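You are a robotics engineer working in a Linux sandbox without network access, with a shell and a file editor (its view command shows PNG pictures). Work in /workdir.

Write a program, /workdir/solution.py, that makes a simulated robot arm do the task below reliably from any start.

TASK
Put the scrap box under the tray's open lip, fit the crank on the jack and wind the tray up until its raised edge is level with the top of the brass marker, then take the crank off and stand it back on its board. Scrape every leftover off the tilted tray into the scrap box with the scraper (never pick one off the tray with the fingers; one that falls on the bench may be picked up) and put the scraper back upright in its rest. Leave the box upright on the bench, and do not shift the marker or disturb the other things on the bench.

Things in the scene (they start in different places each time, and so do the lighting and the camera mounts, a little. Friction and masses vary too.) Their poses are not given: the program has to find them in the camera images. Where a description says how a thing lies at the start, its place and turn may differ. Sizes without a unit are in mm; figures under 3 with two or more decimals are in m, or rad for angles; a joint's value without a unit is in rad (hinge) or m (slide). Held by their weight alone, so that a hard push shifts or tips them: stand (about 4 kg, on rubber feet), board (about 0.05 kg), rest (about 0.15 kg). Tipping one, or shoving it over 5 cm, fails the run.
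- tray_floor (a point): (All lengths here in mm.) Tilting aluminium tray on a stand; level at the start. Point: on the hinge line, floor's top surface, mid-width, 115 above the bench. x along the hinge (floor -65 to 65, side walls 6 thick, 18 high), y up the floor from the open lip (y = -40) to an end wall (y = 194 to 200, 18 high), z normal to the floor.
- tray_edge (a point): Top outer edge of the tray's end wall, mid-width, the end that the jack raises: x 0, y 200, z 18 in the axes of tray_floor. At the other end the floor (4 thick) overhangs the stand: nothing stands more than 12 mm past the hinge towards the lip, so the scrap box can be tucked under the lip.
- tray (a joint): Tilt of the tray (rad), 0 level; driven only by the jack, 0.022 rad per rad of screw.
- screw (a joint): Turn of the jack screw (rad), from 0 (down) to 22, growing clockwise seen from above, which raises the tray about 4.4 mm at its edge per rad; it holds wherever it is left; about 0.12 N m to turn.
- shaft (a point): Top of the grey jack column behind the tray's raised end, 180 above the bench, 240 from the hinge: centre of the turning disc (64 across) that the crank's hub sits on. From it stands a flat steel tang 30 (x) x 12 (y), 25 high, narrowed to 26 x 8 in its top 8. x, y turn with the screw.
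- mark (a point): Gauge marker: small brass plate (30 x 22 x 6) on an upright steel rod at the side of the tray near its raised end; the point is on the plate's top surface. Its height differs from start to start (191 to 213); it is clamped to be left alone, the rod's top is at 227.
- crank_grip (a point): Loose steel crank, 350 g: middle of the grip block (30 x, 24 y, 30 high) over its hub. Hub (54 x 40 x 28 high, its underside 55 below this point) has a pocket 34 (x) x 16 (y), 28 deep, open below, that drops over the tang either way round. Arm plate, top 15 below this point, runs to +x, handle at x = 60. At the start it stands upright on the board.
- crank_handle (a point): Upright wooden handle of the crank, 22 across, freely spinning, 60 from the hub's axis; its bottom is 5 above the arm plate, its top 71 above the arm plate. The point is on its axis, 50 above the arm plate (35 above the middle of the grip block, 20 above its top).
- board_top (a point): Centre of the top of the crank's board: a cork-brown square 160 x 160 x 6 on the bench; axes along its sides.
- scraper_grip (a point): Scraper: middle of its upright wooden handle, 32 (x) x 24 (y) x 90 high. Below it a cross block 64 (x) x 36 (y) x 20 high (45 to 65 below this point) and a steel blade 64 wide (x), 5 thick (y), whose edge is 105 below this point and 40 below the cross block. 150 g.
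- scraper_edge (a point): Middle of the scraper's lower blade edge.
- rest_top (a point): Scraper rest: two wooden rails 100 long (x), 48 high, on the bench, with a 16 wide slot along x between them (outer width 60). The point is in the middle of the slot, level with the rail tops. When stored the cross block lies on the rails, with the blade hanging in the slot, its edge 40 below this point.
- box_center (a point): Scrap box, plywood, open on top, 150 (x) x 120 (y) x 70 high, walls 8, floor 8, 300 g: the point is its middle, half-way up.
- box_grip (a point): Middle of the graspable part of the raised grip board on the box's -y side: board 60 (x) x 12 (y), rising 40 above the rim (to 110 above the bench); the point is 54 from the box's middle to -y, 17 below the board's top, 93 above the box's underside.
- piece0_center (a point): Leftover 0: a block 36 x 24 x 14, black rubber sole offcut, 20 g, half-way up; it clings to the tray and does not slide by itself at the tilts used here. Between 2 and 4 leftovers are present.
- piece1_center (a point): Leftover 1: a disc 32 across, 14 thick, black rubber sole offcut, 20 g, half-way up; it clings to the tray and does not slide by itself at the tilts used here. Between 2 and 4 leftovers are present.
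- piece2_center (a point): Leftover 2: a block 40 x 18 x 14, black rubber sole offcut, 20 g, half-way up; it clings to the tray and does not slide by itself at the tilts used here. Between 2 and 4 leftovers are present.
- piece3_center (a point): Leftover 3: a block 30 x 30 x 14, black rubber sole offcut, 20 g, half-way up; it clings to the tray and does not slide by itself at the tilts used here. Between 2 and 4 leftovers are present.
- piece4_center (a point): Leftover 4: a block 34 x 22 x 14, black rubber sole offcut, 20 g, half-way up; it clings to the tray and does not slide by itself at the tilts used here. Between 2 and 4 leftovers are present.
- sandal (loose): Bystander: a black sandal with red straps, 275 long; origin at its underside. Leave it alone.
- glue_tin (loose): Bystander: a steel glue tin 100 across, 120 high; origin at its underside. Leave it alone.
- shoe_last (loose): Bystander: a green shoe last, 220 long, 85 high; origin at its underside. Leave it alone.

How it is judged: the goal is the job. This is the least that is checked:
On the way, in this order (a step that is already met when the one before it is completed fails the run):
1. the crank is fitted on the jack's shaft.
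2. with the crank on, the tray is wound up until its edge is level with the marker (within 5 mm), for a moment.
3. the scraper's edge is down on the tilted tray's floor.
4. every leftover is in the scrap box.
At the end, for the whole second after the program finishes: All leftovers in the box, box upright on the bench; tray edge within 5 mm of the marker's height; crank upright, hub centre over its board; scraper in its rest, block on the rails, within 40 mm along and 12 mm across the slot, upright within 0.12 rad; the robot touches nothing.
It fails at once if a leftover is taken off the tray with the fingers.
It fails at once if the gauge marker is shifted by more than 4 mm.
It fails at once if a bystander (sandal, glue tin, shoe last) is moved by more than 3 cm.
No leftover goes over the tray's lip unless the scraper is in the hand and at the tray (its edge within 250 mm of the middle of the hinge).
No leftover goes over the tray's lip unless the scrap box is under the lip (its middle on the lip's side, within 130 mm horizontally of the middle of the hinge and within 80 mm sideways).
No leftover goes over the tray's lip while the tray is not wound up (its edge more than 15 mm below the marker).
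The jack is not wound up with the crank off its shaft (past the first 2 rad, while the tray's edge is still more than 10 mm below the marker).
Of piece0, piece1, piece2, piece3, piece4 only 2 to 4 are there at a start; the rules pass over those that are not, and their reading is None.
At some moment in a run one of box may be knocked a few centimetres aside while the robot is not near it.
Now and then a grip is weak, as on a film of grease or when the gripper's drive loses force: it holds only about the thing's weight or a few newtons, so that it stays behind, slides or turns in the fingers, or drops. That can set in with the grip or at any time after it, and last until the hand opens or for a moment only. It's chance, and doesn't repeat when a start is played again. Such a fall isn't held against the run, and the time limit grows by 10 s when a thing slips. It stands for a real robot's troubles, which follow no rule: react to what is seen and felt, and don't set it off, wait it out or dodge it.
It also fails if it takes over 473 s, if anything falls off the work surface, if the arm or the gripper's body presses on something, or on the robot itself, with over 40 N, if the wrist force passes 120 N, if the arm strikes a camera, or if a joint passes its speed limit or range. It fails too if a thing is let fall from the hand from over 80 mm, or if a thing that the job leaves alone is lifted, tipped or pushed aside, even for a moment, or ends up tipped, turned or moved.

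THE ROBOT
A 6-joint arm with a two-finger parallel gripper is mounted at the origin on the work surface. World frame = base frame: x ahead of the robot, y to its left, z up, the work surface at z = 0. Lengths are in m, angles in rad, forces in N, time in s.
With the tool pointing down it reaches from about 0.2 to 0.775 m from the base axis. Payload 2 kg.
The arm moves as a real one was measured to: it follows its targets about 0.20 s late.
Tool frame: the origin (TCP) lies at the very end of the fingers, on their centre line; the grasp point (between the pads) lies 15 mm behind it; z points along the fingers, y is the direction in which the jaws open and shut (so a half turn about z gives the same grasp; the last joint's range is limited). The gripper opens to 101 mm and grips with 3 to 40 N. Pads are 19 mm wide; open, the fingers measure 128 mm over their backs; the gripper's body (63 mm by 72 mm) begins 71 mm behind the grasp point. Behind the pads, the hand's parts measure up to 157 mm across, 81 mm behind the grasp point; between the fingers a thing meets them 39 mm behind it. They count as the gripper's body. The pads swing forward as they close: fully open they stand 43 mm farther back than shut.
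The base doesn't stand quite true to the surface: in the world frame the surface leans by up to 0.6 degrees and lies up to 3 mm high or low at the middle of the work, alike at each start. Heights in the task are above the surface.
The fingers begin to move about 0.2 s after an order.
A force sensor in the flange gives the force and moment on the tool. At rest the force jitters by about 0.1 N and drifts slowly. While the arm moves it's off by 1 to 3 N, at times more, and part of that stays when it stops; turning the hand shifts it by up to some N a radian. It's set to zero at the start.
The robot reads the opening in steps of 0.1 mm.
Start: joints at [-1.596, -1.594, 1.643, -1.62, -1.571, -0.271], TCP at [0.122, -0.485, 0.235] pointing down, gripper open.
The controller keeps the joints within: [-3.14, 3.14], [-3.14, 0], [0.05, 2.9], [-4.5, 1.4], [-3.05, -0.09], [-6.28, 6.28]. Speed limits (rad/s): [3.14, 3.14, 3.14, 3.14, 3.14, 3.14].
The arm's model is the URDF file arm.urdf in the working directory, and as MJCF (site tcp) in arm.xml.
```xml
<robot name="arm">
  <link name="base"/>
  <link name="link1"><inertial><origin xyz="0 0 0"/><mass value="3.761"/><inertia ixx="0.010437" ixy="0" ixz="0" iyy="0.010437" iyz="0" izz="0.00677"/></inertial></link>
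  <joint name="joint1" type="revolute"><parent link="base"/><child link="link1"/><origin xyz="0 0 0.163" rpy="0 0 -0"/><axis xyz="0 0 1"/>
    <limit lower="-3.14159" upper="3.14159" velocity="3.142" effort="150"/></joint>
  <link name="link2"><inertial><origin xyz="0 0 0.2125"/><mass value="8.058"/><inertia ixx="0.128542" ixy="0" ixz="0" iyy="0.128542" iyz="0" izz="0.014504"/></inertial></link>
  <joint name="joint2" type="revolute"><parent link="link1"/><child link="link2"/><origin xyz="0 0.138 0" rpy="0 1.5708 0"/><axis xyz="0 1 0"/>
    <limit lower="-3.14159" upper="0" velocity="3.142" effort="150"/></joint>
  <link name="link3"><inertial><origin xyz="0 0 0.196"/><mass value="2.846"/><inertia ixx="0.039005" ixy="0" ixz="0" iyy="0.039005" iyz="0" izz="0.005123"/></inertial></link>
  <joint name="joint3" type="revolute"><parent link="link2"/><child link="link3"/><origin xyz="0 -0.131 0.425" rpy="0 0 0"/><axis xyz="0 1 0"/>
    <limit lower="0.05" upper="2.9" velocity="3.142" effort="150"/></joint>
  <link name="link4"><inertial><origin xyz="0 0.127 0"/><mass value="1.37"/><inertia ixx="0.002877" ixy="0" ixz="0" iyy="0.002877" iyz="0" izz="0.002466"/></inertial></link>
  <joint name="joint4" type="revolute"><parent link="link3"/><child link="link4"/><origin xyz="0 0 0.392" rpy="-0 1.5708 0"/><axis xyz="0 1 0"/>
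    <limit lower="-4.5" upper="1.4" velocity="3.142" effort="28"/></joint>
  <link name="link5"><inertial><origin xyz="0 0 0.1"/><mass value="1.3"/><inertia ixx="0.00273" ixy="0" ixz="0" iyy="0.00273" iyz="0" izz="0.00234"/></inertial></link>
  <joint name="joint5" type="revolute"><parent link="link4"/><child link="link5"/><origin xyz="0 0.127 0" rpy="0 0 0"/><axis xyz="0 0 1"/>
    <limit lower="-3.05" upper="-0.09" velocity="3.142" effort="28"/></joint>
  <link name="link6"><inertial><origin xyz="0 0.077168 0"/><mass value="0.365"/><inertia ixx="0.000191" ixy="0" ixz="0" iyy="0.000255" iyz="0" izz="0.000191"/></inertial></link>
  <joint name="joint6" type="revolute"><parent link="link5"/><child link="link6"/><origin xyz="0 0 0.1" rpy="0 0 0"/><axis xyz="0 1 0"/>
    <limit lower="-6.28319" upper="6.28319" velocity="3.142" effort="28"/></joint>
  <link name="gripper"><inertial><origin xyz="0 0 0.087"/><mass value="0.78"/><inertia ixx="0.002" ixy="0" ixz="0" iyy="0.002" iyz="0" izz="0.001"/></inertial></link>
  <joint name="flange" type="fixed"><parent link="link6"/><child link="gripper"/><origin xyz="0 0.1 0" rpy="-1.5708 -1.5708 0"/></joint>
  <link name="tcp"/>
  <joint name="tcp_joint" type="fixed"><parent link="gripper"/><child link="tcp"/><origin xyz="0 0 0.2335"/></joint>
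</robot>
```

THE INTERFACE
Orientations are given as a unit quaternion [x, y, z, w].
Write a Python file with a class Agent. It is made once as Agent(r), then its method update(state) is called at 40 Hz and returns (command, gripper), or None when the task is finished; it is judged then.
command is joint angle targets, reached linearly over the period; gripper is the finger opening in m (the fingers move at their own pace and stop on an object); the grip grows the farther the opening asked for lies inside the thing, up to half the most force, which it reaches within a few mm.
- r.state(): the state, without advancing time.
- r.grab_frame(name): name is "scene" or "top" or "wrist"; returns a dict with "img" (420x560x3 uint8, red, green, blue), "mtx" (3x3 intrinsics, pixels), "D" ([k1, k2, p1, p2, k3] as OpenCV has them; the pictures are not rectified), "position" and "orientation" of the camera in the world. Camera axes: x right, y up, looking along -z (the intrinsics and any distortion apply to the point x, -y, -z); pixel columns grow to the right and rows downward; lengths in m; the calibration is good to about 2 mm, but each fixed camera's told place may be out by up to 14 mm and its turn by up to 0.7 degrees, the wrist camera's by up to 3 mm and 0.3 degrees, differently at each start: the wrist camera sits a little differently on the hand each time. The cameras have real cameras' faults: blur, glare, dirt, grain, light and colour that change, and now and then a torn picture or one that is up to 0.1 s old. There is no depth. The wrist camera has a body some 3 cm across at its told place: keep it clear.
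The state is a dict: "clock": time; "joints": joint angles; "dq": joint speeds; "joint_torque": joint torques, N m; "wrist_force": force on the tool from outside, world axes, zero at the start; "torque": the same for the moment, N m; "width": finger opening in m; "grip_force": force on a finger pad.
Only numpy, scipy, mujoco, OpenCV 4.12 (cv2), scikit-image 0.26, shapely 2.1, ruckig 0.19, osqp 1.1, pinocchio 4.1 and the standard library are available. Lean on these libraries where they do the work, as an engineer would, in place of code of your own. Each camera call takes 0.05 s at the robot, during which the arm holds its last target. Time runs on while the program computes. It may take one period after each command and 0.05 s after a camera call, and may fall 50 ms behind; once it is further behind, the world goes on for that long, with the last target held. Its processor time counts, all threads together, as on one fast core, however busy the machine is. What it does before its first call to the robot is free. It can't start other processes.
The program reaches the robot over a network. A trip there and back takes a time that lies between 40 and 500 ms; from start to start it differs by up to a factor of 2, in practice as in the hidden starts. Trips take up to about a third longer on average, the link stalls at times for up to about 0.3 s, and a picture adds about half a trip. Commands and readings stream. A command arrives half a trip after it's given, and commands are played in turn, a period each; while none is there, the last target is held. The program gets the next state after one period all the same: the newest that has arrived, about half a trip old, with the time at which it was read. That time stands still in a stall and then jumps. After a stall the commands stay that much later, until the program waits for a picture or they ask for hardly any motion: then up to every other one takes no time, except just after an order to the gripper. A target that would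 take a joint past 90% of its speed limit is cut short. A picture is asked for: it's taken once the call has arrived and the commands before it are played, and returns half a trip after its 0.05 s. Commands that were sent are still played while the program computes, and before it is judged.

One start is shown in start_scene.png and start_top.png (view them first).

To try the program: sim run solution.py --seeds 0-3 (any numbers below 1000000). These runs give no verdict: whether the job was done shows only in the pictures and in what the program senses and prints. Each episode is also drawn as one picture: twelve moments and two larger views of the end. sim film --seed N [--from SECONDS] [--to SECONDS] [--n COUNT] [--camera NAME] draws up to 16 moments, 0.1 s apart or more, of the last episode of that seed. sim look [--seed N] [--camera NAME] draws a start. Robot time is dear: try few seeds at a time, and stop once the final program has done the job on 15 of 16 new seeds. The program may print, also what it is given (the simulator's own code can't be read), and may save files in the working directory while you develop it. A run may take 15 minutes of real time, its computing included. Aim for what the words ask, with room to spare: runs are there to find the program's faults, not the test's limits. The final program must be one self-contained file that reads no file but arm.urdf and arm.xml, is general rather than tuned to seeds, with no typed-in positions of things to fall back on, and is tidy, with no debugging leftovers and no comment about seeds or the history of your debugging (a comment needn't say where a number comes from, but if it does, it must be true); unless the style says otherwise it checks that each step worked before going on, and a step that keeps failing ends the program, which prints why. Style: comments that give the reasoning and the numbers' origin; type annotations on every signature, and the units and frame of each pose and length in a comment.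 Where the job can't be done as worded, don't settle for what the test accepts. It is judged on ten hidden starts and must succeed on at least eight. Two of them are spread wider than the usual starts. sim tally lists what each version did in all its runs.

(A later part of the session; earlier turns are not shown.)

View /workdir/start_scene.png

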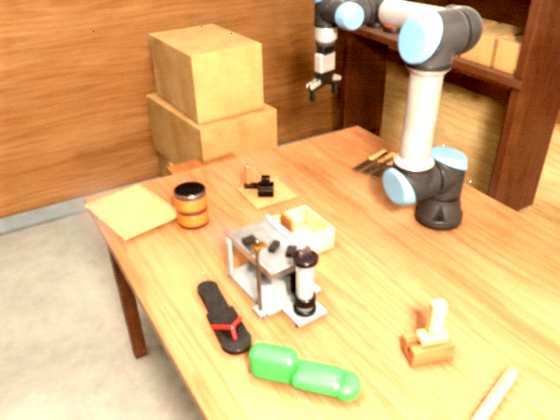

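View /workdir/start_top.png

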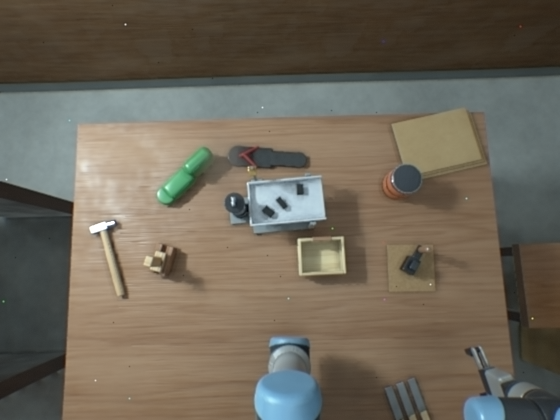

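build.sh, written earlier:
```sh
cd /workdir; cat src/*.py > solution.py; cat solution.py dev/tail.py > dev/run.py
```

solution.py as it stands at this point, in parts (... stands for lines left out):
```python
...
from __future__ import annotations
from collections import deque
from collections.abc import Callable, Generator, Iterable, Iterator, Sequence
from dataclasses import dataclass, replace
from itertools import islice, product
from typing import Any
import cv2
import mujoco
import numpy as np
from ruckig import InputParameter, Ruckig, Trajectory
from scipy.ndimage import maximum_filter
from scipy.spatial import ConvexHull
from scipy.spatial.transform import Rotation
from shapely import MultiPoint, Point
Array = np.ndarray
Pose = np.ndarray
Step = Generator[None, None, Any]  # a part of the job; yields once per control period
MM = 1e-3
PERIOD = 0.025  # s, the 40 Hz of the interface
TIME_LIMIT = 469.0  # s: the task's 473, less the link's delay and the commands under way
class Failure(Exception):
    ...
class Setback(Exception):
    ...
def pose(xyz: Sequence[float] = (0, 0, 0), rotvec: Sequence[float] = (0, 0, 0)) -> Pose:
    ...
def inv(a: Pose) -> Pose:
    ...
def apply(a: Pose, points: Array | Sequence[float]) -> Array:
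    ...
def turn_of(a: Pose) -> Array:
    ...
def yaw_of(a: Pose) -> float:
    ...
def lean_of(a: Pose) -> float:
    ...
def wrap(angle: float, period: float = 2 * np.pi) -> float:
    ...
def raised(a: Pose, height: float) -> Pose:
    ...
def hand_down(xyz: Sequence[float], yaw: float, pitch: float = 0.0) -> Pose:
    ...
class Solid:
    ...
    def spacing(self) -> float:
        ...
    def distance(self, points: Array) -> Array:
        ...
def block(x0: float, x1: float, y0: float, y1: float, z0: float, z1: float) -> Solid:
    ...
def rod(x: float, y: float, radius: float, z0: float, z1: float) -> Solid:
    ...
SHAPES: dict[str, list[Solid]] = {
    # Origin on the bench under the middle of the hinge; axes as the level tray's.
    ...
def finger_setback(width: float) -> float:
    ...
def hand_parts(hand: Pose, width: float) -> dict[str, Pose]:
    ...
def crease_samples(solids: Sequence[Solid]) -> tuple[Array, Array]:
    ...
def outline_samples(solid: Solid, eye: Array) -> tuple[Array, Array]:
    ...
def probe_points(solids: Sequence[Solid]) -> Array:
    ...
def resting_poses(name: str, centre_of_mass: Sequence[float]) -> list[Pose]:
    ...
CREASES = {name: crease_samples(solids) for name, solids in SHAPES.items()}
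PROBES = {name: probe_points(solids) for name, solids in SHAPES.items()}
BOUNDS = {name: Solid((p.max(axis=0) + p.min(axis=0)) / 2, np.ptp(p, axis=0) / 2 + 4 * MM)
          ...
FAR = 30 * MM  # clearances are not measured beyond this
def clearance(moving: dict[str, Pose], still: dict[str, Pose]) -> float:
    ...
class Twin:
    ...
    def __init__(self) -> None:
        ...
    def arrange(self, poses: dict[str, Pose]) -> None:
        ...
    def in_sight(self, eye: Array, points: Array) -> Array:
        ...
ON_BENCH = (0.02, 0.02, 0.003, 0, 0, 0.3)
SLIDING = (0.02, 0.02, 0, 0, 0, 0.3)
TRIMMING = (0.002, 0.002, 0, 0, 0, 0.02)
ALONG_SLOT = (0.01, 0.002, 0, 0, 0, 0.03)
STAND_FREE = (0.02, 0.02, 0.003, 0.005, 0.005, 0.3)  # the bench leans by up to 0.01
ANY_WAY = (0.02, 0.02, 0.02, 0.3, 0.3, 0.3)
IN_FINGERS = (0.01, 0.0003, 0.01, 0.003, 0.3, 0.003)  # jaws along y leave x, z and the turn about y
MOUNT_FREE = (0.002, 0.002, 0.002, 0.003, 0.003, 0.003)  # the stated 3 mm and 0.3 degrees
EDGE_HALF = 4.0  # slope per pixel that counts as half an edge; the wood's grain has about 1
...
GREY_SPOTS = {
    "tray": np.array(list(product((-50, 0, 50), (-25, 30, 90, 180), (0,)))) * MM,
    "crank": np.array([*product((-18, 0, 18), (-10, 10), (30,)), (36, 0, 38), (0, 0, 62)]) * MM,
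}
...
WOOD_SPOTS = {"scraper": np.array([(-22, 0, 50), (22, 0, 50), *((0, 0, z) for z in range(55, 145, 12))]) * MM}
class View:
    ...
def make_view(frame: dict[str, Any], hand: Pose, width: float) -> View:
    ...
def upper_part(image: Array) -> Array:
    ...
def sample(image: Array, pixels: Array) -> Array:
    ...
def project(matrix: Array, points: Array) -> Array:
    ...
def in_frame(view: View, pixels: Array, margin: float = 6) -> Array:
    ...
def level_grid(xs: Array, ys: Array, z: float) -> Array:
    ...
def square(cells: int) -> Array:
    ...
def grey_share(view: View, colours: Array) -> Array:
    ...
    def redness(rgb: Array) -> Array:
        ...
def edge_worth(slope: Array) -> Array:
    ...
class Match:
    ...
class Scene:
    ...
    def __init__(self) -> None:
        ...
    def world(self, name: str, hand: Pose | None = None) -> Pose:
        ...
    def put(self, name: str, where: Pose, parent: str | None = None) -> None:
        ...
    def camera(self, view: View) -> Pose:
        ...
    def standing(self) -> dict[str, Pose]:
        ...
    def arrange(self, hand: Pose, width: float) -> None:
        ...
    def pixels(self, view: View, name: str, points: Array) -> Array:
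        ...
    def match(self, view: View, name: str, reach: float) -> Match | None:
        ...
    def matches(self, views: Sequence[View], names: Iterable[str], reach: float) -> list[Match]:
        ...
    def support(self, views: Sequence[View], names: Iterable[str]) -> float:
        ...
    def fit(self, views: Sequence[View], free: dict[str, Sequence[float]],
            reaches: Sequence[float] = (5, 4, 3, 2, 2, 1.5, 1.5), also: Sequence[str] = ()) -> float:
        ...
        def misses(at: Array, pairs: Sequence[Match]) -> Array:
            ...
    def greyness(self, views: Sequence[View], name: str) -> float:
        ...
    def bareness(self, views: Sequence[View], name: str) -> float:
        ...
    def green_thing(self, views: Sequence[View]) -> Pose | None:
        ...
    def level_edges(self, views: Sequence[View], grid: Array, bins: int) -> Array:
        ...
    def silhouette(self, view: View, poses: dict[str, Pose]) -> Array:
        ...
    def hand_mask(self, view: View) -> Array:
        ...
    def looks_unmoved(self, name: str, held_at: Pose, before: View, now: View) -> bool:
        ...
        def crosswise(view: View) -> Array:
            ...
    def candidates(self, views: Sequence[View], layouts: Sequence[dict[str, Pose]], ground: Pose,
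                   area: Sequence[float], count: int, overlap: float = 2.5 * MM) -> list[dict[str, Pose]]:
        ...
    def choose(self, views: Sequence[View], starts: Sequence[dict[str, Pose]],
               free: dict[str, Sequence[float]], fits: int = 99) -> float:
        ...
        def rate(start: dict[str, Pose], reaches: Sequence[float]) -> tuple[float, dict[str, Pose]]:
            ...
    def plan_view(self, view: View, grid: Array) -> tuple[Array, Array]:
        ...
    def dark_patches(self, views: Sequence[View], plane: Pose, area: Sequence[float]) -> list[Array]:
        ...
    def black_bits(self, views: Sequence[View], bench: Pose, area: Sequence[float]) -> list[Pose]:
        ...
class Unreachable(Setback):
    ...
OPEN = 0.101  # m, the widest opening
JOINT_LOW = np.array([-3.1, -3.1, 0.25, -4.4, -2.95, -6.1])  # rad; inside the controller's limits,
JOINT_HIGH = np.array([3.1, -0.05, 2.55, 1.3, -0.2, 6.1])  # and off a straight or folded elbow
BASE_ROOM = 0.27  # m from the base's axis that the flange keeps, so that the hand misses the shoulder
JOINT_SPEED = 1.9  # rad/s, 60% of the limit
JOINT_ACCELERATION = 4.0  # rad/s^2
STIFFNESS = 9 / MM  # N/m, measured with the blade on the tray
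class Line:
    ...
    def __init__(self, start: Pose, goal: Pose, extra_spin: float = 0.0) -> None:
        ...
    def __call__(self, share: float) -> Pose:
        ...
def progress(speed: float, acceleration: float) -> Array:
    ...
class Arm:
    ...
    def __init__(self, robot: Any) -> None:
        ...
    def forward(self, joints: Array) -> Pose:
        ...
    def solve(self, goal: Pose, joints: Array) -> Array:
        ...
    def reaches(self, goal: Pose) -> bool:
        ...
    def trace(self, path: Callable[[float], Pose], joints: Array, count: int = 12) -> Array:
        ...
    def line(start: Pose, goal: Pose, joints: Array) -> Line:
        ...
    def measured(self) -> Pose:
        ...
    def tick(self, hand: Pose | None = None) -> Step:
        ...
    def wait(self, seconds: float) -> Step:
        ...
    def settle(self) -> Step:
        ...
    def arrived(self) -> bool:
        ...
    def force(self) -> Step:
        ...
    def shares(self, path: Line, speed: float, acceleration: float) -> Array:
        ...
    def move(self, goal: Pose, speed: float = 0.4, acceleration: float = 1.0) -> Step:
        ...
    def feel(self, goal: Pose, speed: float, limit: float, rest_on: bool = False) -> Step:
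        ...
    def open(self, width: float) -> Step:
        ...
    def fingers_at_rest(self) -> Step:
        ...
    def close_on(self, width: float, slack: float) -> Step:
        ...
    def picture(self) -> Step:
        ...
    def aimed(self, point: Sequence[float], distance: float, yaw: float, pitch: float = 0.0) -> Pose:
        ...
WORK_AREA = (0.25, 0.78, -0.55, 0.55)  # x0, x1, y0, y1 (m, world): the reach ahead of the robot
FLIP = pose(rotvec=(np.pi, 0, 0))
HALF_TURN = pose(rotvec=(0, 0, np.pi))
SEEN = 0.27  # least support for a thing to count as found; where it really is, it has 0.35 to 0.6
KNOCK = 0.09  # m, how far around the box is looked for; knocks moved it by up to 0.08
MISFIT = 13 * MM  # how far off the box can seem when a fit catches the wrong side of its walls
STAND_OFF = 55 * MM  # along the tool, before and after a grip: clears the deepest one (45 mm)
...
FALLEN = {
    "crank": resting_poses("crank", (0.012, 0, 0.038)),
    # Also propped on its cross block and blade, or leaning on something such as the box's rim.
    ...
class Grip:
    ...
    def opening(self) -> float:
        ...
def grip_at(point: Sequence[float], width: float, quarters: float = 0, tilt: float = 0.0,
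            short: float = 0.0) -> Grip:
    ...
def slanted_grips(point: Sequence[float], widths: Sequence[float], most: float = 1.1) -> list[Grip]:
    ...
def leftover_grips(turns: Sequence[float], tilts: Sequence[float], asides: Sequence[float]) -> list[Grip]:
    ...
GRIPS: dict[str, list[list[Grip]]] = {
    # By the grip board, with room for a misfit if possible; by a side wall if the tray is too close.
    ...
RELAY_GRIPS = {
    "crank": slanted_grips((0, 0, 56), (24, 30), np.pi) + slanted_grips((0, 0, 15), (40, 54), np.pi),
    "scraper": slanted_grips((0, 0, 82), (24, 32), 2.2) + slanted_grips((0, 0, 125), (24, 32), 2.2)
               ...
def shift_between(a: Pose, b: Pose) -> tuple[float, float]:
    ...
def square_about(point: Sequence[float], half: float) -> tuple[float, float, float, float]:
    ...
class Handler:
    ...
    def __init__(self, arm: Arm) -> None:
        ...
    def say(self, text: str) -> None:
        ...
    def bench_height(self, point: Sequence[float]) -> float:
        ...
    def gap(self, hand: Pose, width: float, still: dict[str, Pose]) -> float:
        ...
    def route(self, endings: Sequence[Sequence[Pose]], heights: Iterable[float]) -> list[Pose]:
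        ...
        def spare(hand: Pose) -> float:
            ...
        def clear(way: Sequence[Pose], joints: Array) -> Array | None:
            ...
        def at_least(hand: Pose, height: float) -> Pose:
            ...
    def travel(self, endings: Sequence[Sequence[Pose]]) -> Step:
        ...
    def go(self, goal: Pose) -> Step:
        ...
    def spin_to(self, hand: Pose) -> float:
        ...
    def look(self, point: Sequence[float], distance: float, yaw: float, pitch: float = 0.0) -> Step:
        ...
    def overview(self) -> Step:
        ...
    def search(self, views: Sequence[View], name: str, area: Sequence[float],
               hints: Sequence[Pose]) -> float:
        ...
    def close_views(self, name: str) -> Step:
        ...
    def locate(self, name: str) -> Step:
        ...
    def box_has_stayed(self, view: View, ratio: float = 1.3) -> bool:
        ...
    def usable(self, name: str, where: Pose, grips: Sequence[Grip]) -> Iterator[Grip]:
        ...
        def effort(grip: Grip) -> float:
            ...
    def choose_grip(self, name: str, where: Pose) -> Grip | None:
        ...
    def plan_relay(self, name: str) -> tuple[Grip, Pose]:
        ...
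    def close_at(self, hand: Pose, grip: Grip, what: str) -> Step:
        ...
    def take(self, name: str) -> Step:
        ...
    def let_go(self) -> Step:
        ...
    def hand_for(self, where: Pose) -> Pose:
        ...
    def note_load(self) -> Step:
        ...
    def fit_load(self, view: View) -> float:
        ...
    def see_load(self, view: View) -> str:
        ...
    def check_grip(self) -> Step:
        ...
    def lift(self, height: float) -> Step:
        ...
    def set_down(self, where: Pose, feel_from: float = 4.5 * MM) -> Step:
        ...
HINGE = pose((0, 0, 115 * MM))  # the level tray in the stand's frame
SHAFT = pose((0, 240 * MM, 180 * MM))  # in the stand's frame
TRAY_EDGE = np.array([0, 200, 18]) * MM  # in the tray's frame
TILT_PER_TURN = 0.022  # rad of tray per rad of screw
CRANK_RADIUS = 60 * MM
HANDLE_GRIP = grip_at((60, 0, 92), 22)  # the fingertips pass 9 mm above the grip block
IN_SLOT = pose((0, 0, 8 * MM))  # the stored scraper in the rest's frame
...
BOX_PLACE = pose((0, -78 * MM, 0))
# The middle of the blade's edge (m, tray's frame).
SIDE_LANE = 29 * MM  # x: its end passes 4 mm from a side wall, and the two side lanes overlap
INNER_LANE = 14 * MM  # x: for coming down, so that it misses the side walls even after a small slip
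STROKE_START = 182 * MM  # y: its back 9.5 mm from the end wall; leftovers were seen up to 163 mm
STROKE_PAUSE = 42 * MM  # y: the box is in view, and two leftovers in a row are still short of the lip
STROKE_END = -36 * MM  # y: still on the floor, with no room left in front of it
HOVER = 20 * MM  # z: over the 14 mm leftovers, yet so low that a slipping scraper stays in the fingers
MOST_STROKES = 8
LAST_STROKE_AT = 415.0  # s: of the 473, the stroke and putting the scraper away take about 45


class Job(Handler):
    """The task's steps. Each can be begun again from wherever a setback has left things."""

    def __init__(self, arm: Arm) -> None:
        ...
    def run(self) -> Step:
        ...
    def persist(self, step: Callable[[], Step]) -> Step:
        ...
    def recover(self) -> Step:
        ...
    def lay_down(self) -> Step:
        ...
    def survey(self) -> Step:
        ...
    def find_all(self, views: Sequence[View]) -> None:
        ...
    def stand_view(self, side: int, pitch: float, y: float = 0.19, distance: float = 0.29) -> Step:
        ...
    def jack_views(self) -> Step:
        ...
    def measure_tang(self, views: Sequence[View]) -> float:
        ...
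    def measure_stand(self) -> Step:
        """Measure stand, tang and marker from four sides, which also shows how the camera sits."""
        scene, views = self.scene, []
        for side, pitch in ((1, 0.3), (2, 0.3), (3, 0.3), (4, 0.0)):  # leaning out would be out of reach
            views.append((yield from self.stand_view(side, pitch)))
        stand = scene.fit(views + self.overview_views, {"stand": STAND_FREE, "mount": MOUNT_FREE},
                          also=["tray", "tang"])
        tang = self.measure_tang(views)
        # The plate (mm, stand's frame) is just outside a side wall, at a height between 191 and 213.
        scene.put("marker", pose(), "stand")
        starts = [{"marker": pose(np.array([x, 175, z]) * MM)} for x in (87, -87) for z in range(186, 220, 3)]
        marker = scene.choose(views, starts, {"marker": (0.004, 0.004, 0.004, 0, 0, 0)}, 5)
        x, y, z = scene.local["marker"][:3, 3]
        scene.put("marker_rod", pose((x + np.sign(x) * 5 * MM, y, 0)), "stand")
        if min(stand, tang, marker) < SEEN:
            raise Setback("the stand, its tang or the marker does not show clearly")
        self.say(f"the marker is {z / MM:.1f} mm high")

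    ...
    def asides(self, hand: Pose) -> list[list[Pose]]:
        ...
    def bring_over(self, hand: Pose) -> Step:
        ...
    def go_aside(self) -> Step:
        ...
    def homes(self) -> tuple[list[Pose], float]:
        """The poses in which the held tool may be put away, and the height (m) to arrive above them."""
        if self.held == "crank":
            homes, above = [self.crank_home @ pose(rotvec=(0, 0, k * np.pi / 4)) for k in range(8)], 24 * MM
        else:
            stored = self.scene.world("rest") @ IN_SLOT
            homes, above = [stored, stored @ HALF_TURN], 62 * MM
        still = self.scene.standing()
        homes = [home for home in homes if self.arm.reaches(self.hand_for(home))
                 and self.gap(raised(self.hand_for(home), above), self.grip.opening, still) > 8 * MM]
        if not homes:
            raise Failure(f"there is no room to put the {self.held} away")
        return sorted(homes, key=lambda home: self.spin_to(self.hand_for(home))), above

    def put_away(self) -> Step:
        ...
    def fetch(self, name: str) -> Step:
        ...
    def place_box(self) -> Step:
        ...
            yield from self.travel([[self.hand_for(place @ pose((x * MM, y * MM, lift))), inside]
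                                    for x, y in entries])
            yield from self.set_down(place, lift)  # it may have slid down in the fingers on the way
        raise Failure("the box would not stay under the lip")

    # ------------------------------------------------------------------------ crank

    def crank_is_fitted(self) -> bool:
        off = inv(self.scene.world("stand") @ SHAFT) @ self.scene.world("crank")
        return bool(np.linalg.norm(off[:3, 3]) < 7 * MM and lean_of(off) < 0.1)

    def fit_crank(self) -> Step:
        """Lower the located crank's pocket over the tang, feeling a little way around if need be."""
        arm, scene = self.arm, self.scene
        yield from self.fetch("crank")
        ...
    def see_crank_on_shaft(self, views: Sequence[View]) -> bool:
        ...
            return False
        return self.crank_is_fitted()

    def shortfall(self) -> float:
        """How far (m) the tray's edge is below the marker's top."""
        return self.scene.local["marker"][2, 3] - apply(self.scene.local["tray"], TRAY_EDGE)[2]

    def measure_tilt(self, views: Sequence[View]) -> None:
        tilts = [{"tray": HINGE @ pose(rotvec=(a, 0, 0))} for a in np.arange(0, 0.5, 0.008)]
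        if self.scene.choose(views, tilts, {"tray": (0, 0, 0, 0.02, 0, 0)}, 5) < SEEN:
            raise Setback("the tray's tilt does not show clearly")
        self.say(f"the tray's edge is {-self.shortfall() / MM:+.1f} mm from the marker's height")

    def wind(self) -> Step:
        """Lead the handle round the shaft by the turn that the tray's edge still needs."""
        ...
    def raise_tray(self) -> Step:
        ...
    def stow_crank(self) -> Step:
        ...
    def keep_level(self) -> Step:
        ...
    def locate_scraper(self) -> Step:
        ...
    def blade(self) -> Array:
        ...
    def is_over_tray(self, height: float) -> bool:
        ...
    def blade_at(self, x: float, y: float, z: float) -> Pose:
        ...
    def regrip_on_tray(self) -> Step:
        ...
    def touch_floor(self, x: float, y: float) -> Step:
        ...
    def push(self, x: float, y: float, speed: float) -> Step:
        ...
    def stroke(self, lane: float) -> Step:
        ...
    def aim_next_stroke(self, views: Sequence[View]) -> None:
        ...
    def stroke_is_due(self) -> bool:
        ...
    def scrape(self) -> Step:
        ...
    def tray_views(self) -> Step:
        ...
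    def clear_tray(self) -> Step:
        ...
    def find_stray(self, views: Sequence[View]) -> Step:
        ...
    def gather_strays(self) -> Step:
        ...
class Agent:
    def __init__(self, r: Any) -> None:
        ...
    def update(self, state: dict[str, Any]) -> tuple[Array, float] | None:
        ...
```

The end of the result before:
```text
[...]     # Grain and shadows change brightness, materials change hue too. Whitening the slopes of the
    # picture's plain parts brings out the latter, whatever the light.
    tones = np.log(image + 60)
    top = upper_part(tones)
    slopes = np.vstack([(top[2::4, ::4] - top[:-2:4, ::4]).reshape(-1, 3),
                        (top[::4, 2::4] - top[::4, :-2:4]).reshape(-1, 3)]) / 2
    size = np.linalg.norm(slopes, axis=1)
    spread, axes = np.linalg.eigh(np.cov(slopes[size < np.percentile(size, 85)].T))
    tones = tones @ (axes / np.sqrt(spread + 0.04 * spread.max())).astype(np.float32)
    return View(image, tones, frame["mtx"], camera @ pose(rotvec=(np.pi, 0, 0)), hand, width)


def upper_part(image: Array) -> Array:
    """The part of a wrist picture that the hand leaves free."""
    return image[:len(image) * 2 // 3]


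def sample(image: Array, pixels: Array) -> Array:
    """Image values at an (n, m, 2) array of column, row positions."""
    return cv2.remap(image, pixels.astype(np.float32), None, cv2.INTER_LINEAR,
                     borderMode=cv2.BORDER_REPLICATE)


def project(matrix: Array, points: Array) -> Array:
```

```bash
cd /workdir && python - <<'E'
p='src/g_agent.py'; s=open(p).read()
s='\n\n# ---------------------------------------------------------------------------- interface\n\n'+s.lstrip('\n')
open(p,'w').write(s)
p='src/f_job.py'; s=open(p).read()
s=s.replace('''        # The plate (mm, stand's frame) is just outside a side wall, at a height between 191 and 213.
''','''        # The marker's rod is part of the stand. Its plate is looked for outside either side wall
        # (mm, stand's frame, as measured in pictures), over the stated heights of 191 to 213.
''')
s=s.replace("MOST_STROKES = 8\n","MOST_STROKES = 8  # the two lanes, one for each of four leftovers, and two to spare\n")
s=s.replace('''        """The poses in which the held tool may be put away, and the height (m) to arrive above them."""''','''        """The poses in which the held tool may be put away, and the height (m) to arrive above them.

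        The scraper's blade hangs 40 mm deep in the slot, so it arrives that much higher.
        """''')
s=s.replace('''    def crank_is_fitted(self) -> bool:
''','''    def crank_is_fitted(self) -> bool:
        """Whether it is believed to sit on the disc; riding on the tang it would be 17 mm higher."""
''').replace('''    def measure_tilt(self, views: Sequence[View]) -> None:
''','''    def measure_tilt(self, views: Sequence[View]) -> None:
        """Fit the tray's tilt (rad) over the jack's whole range, 22 x 0.022."""
''')
open(p,'w').write(s)
E
sh dev/build.sh; python -c "import ast;ast.parse(open('solution.py').read())"; grep -n -B3 -A1 '^# ------------------------------------------------------------' solution.py | head -60; md5sum solution.py
for s in 110 111 112 113; do sim run solution.py --seeds $s > dev/log_$s.txt 2>&1 & done; wait; cat dev/log_11[0-3].txt | grep -v ": done$\|printed\|^1 run" ; grep -c "gather strays: done" dev/log_11[0-3].txt
```

```text
40-    """A step went wrong in a way that may be put right; the message says how."""
41-
42-
43:# ---------------------------------------------------------------------------- poses
44-
--
91-    return pose(xyz, (0, 0, yaw)) @ pose(rotvec=(0, pitch, 0)) @ pose(rotvec=(np.pi, 0, 0))
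92-
93-
94:# ---------------------------------------------------------------------------- shapes
95-
--
305-        return (hits < 0) | (hits > lengths - 0.7 * MM)
306-
307-
308:# ---------------------------------------------------------------------------- vision
309-
--
732-            if 12 * MM < max(a, b) < 52 * MM and area[0] < x < area[1] and area[2] < y < area[3]:
733-                bits.append(bench @ pose((x, y, 0), (0, 0, np.radians(degrees + (90 if a < b else 0)))))
734-        return bits
735:# ---------------------------------------------------------------------------- arm
736-
--
952-        return hand
953-
954-
955:# ---------------------------------------------------------------------------- finding and handling
956-
--
1421-        yield from self.let_go()
1422-
1423-
1424:# ---------------------------------------------------------------------------- the job
1425-
--
2008-        raise Failure("a leftover on the bench would not be picked up")
2009-
2010-
2011:# ---------------------------------------------------------------------------- interface
2012-
548fac10840ec7983c7b7135c7ea6884  solution.py
seed 110: ran (277.9 s, 17.35 s of it while the program computed)
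  peaks (forces smoothed over 0.04 s; joint_speed as a share of its limit): {'wrist_N': 25.78, 'joint_speed': 0.6}
    [ 24.6 s] the marker is 196.6 mm high
    [126.2 s] the tray's edge is -0.1 mm from the marker's height
    [142.9 s] setback: the crank has slipped in the fingers
    [267.1 s] the tray's edge is +0.1 mm from the marker's height
seed 110 drawn, picture: /workdir/pics/film_59_110.png
seed 111: ran (154.3 s, 38.96 s of it while the program computed)
  peaks (forces smoothed over 0.04 s; joint_speed as a share of its limit): {'wrist_N': 3.97, 'joint_speed': 0.59}
    [ 26.5 s] the marker is 207.6 mm high
    [ 41.0 s] setback: the box has slipped in the fingers
    [ 58.1 s] setback: no clear way to [ 0.586 -0.284  0.096]
    [ 79.4 s] setback: no clear way to [ 0.586 -0.284  0.096]
    [101.9 s] setback: no clear way to [ 0.586 -0.284  0.096]
    [124.5 s] setback: no clear way to [ 0.586 -0.284  0.096]
    [146.4 s] setback: no clear way to [ 0.586 -0.284  0.096]
    [146.4 s] stopped: 'place box' went wrong six times
seed 111 drawn, picture: /workdir/pics/film_56_111.png
seed 112: ran (269.17 s, 16.73 s of it while the program computed)
  peaks (forces smoothed over 0.04 s; joint_speed as a share of its limit): {'wrist_N': 19.43, 'joint_speed': 0.59}
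    [ 26.3 s] the marker is 192.6 mm high
    [123.9 s] the tray's edge is -0.4 mm from the marker's height
    [138.1 s] setback: the crank has slipped in the fingers
    [258.5 s] the tray's edge is -0.3 mm from the marker's height
seed 112 drawn, picture: /workdir/pics/film_57_112.png
seed 113: ran (259.39 s, 17.21 s of it while the program computed)
  peaks (forces smoothed over 0.04 s; joint_speed as a share of its limit): {'wrist_N': 27.78, 'joint_speed': 0.6}
    [ 25.8 s] the marker is 201.3 mm high
    [114.9 s] the tray's edge is +0.3 mm from the marker's height
    [247.6 s] the tray's edge is +0.3 mm from the marker's height
seed 113 drawn, picture: /workdir/pics/film_58_113.png
dev/log_110.txt:1
dev/log_111.txt:0
dev/log_112.txt:1
dev/log_113.txt:1
```

View /workdir/pics/film_56_111.png

```bash
cd /workdir && (cat dev/run.py; echo; echo 'TIME_LIMIT = 62') > dev/short.py; sim run dev/short.py --seeds 111 | cut -c1-220
```

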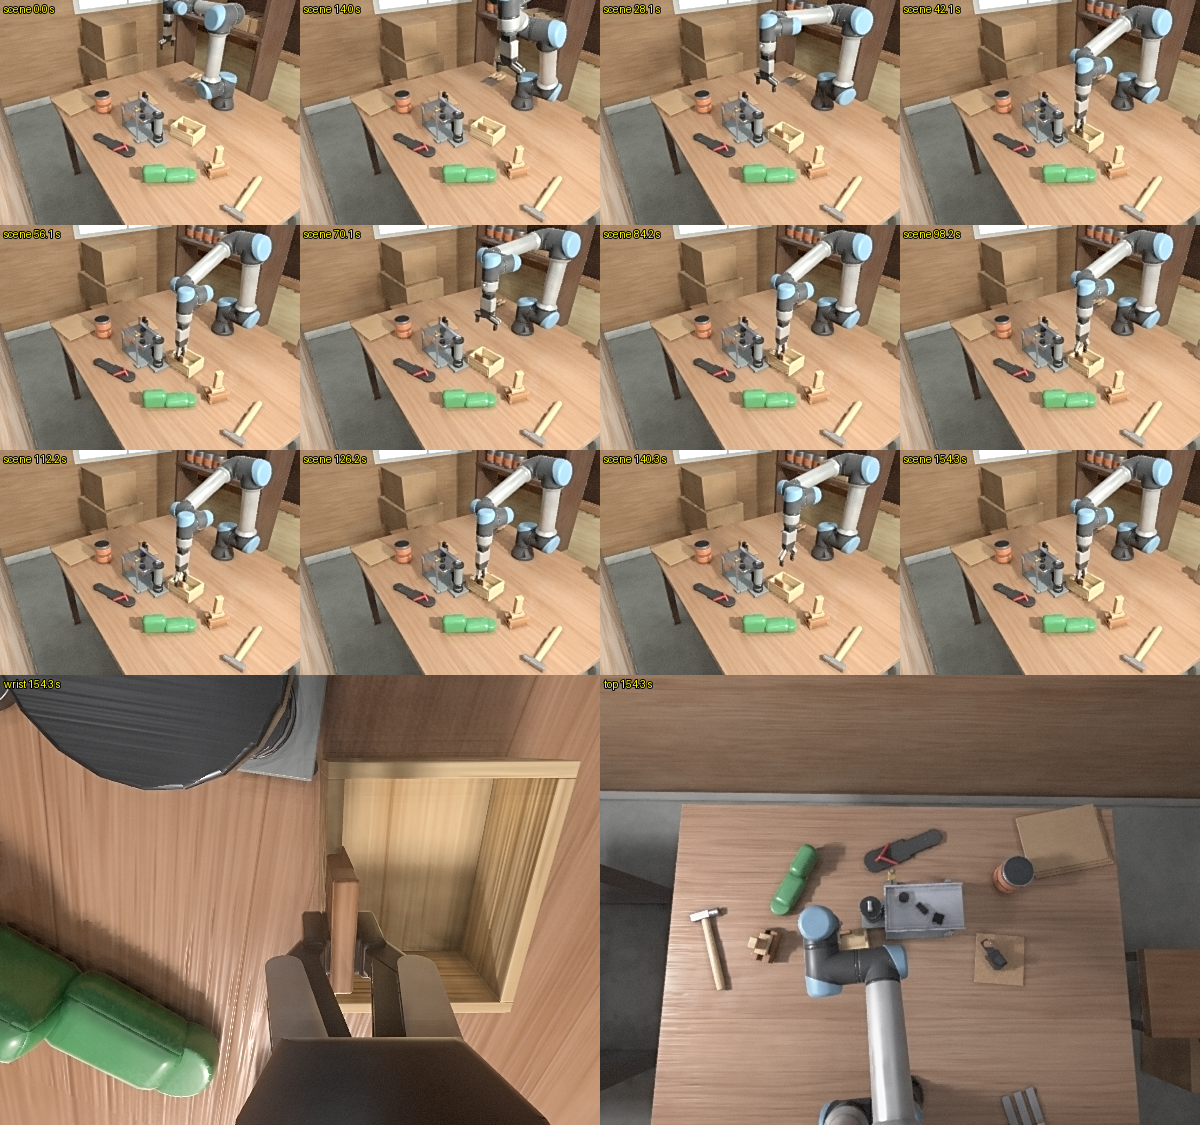

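```text
seed 111: ran (63.74 s, 16.19 s of it while the program computed)
  peaks (forces smoothed over 0.04 s; joint_speed as a share of its limit): {'wrist_N': 10.74, 'joint_speed': 0.59}
  printed:
    REC dev/rec/46f11d.pkl
    [  9.9 s] #find_all [0.51, 0.42, 0.43, 0.45, 0.43] {'stand': [581.9, -151.3], 'box': [402.7, 131.3], 'crank': [422.8, -309.9], 'rest': [461.5, 421.6], 'tin': [691.7, -362.6]}
    [  9.9 s] survey: done
    [ 26.3 s] the marker is 207.6 mm high
    [ 26.3 s] measure stand: done
    [ 31.3 s] #search [0.55, 0.55] box [445.6, 168.0, 1.3, 0.0, 0.0, 102.1]
    [ 34.3 s] #search [0.41, 0.41] box [444.6, 168.3, 0.8, 0.0, 0.0, 101.9]
    [ 34.3 s] #stayed True there 0.41
    [ 39.2 s] #see_load [] box firm 
    [ 39.2 s] setback: no clear way to [ 0.586 -0.284  0.096]
    [ 56.6 s] #search [0.53, 0.53, 0.53] box [445.8, 168.3, 0.8, 0.0, 0.0, 102.0]
    [ 58.8 s] #search [0.4, 0.4, 0.4] box [444.7, 168.6, 0.8, 0.0, 0.0, 101.9]
    [ 58.8 s] #stayed True there 0.40
    [ 62.1 s] stopped: time is up
seed 111 drawn, picture: /workdir/pics/film_60_111.png
1 run
```

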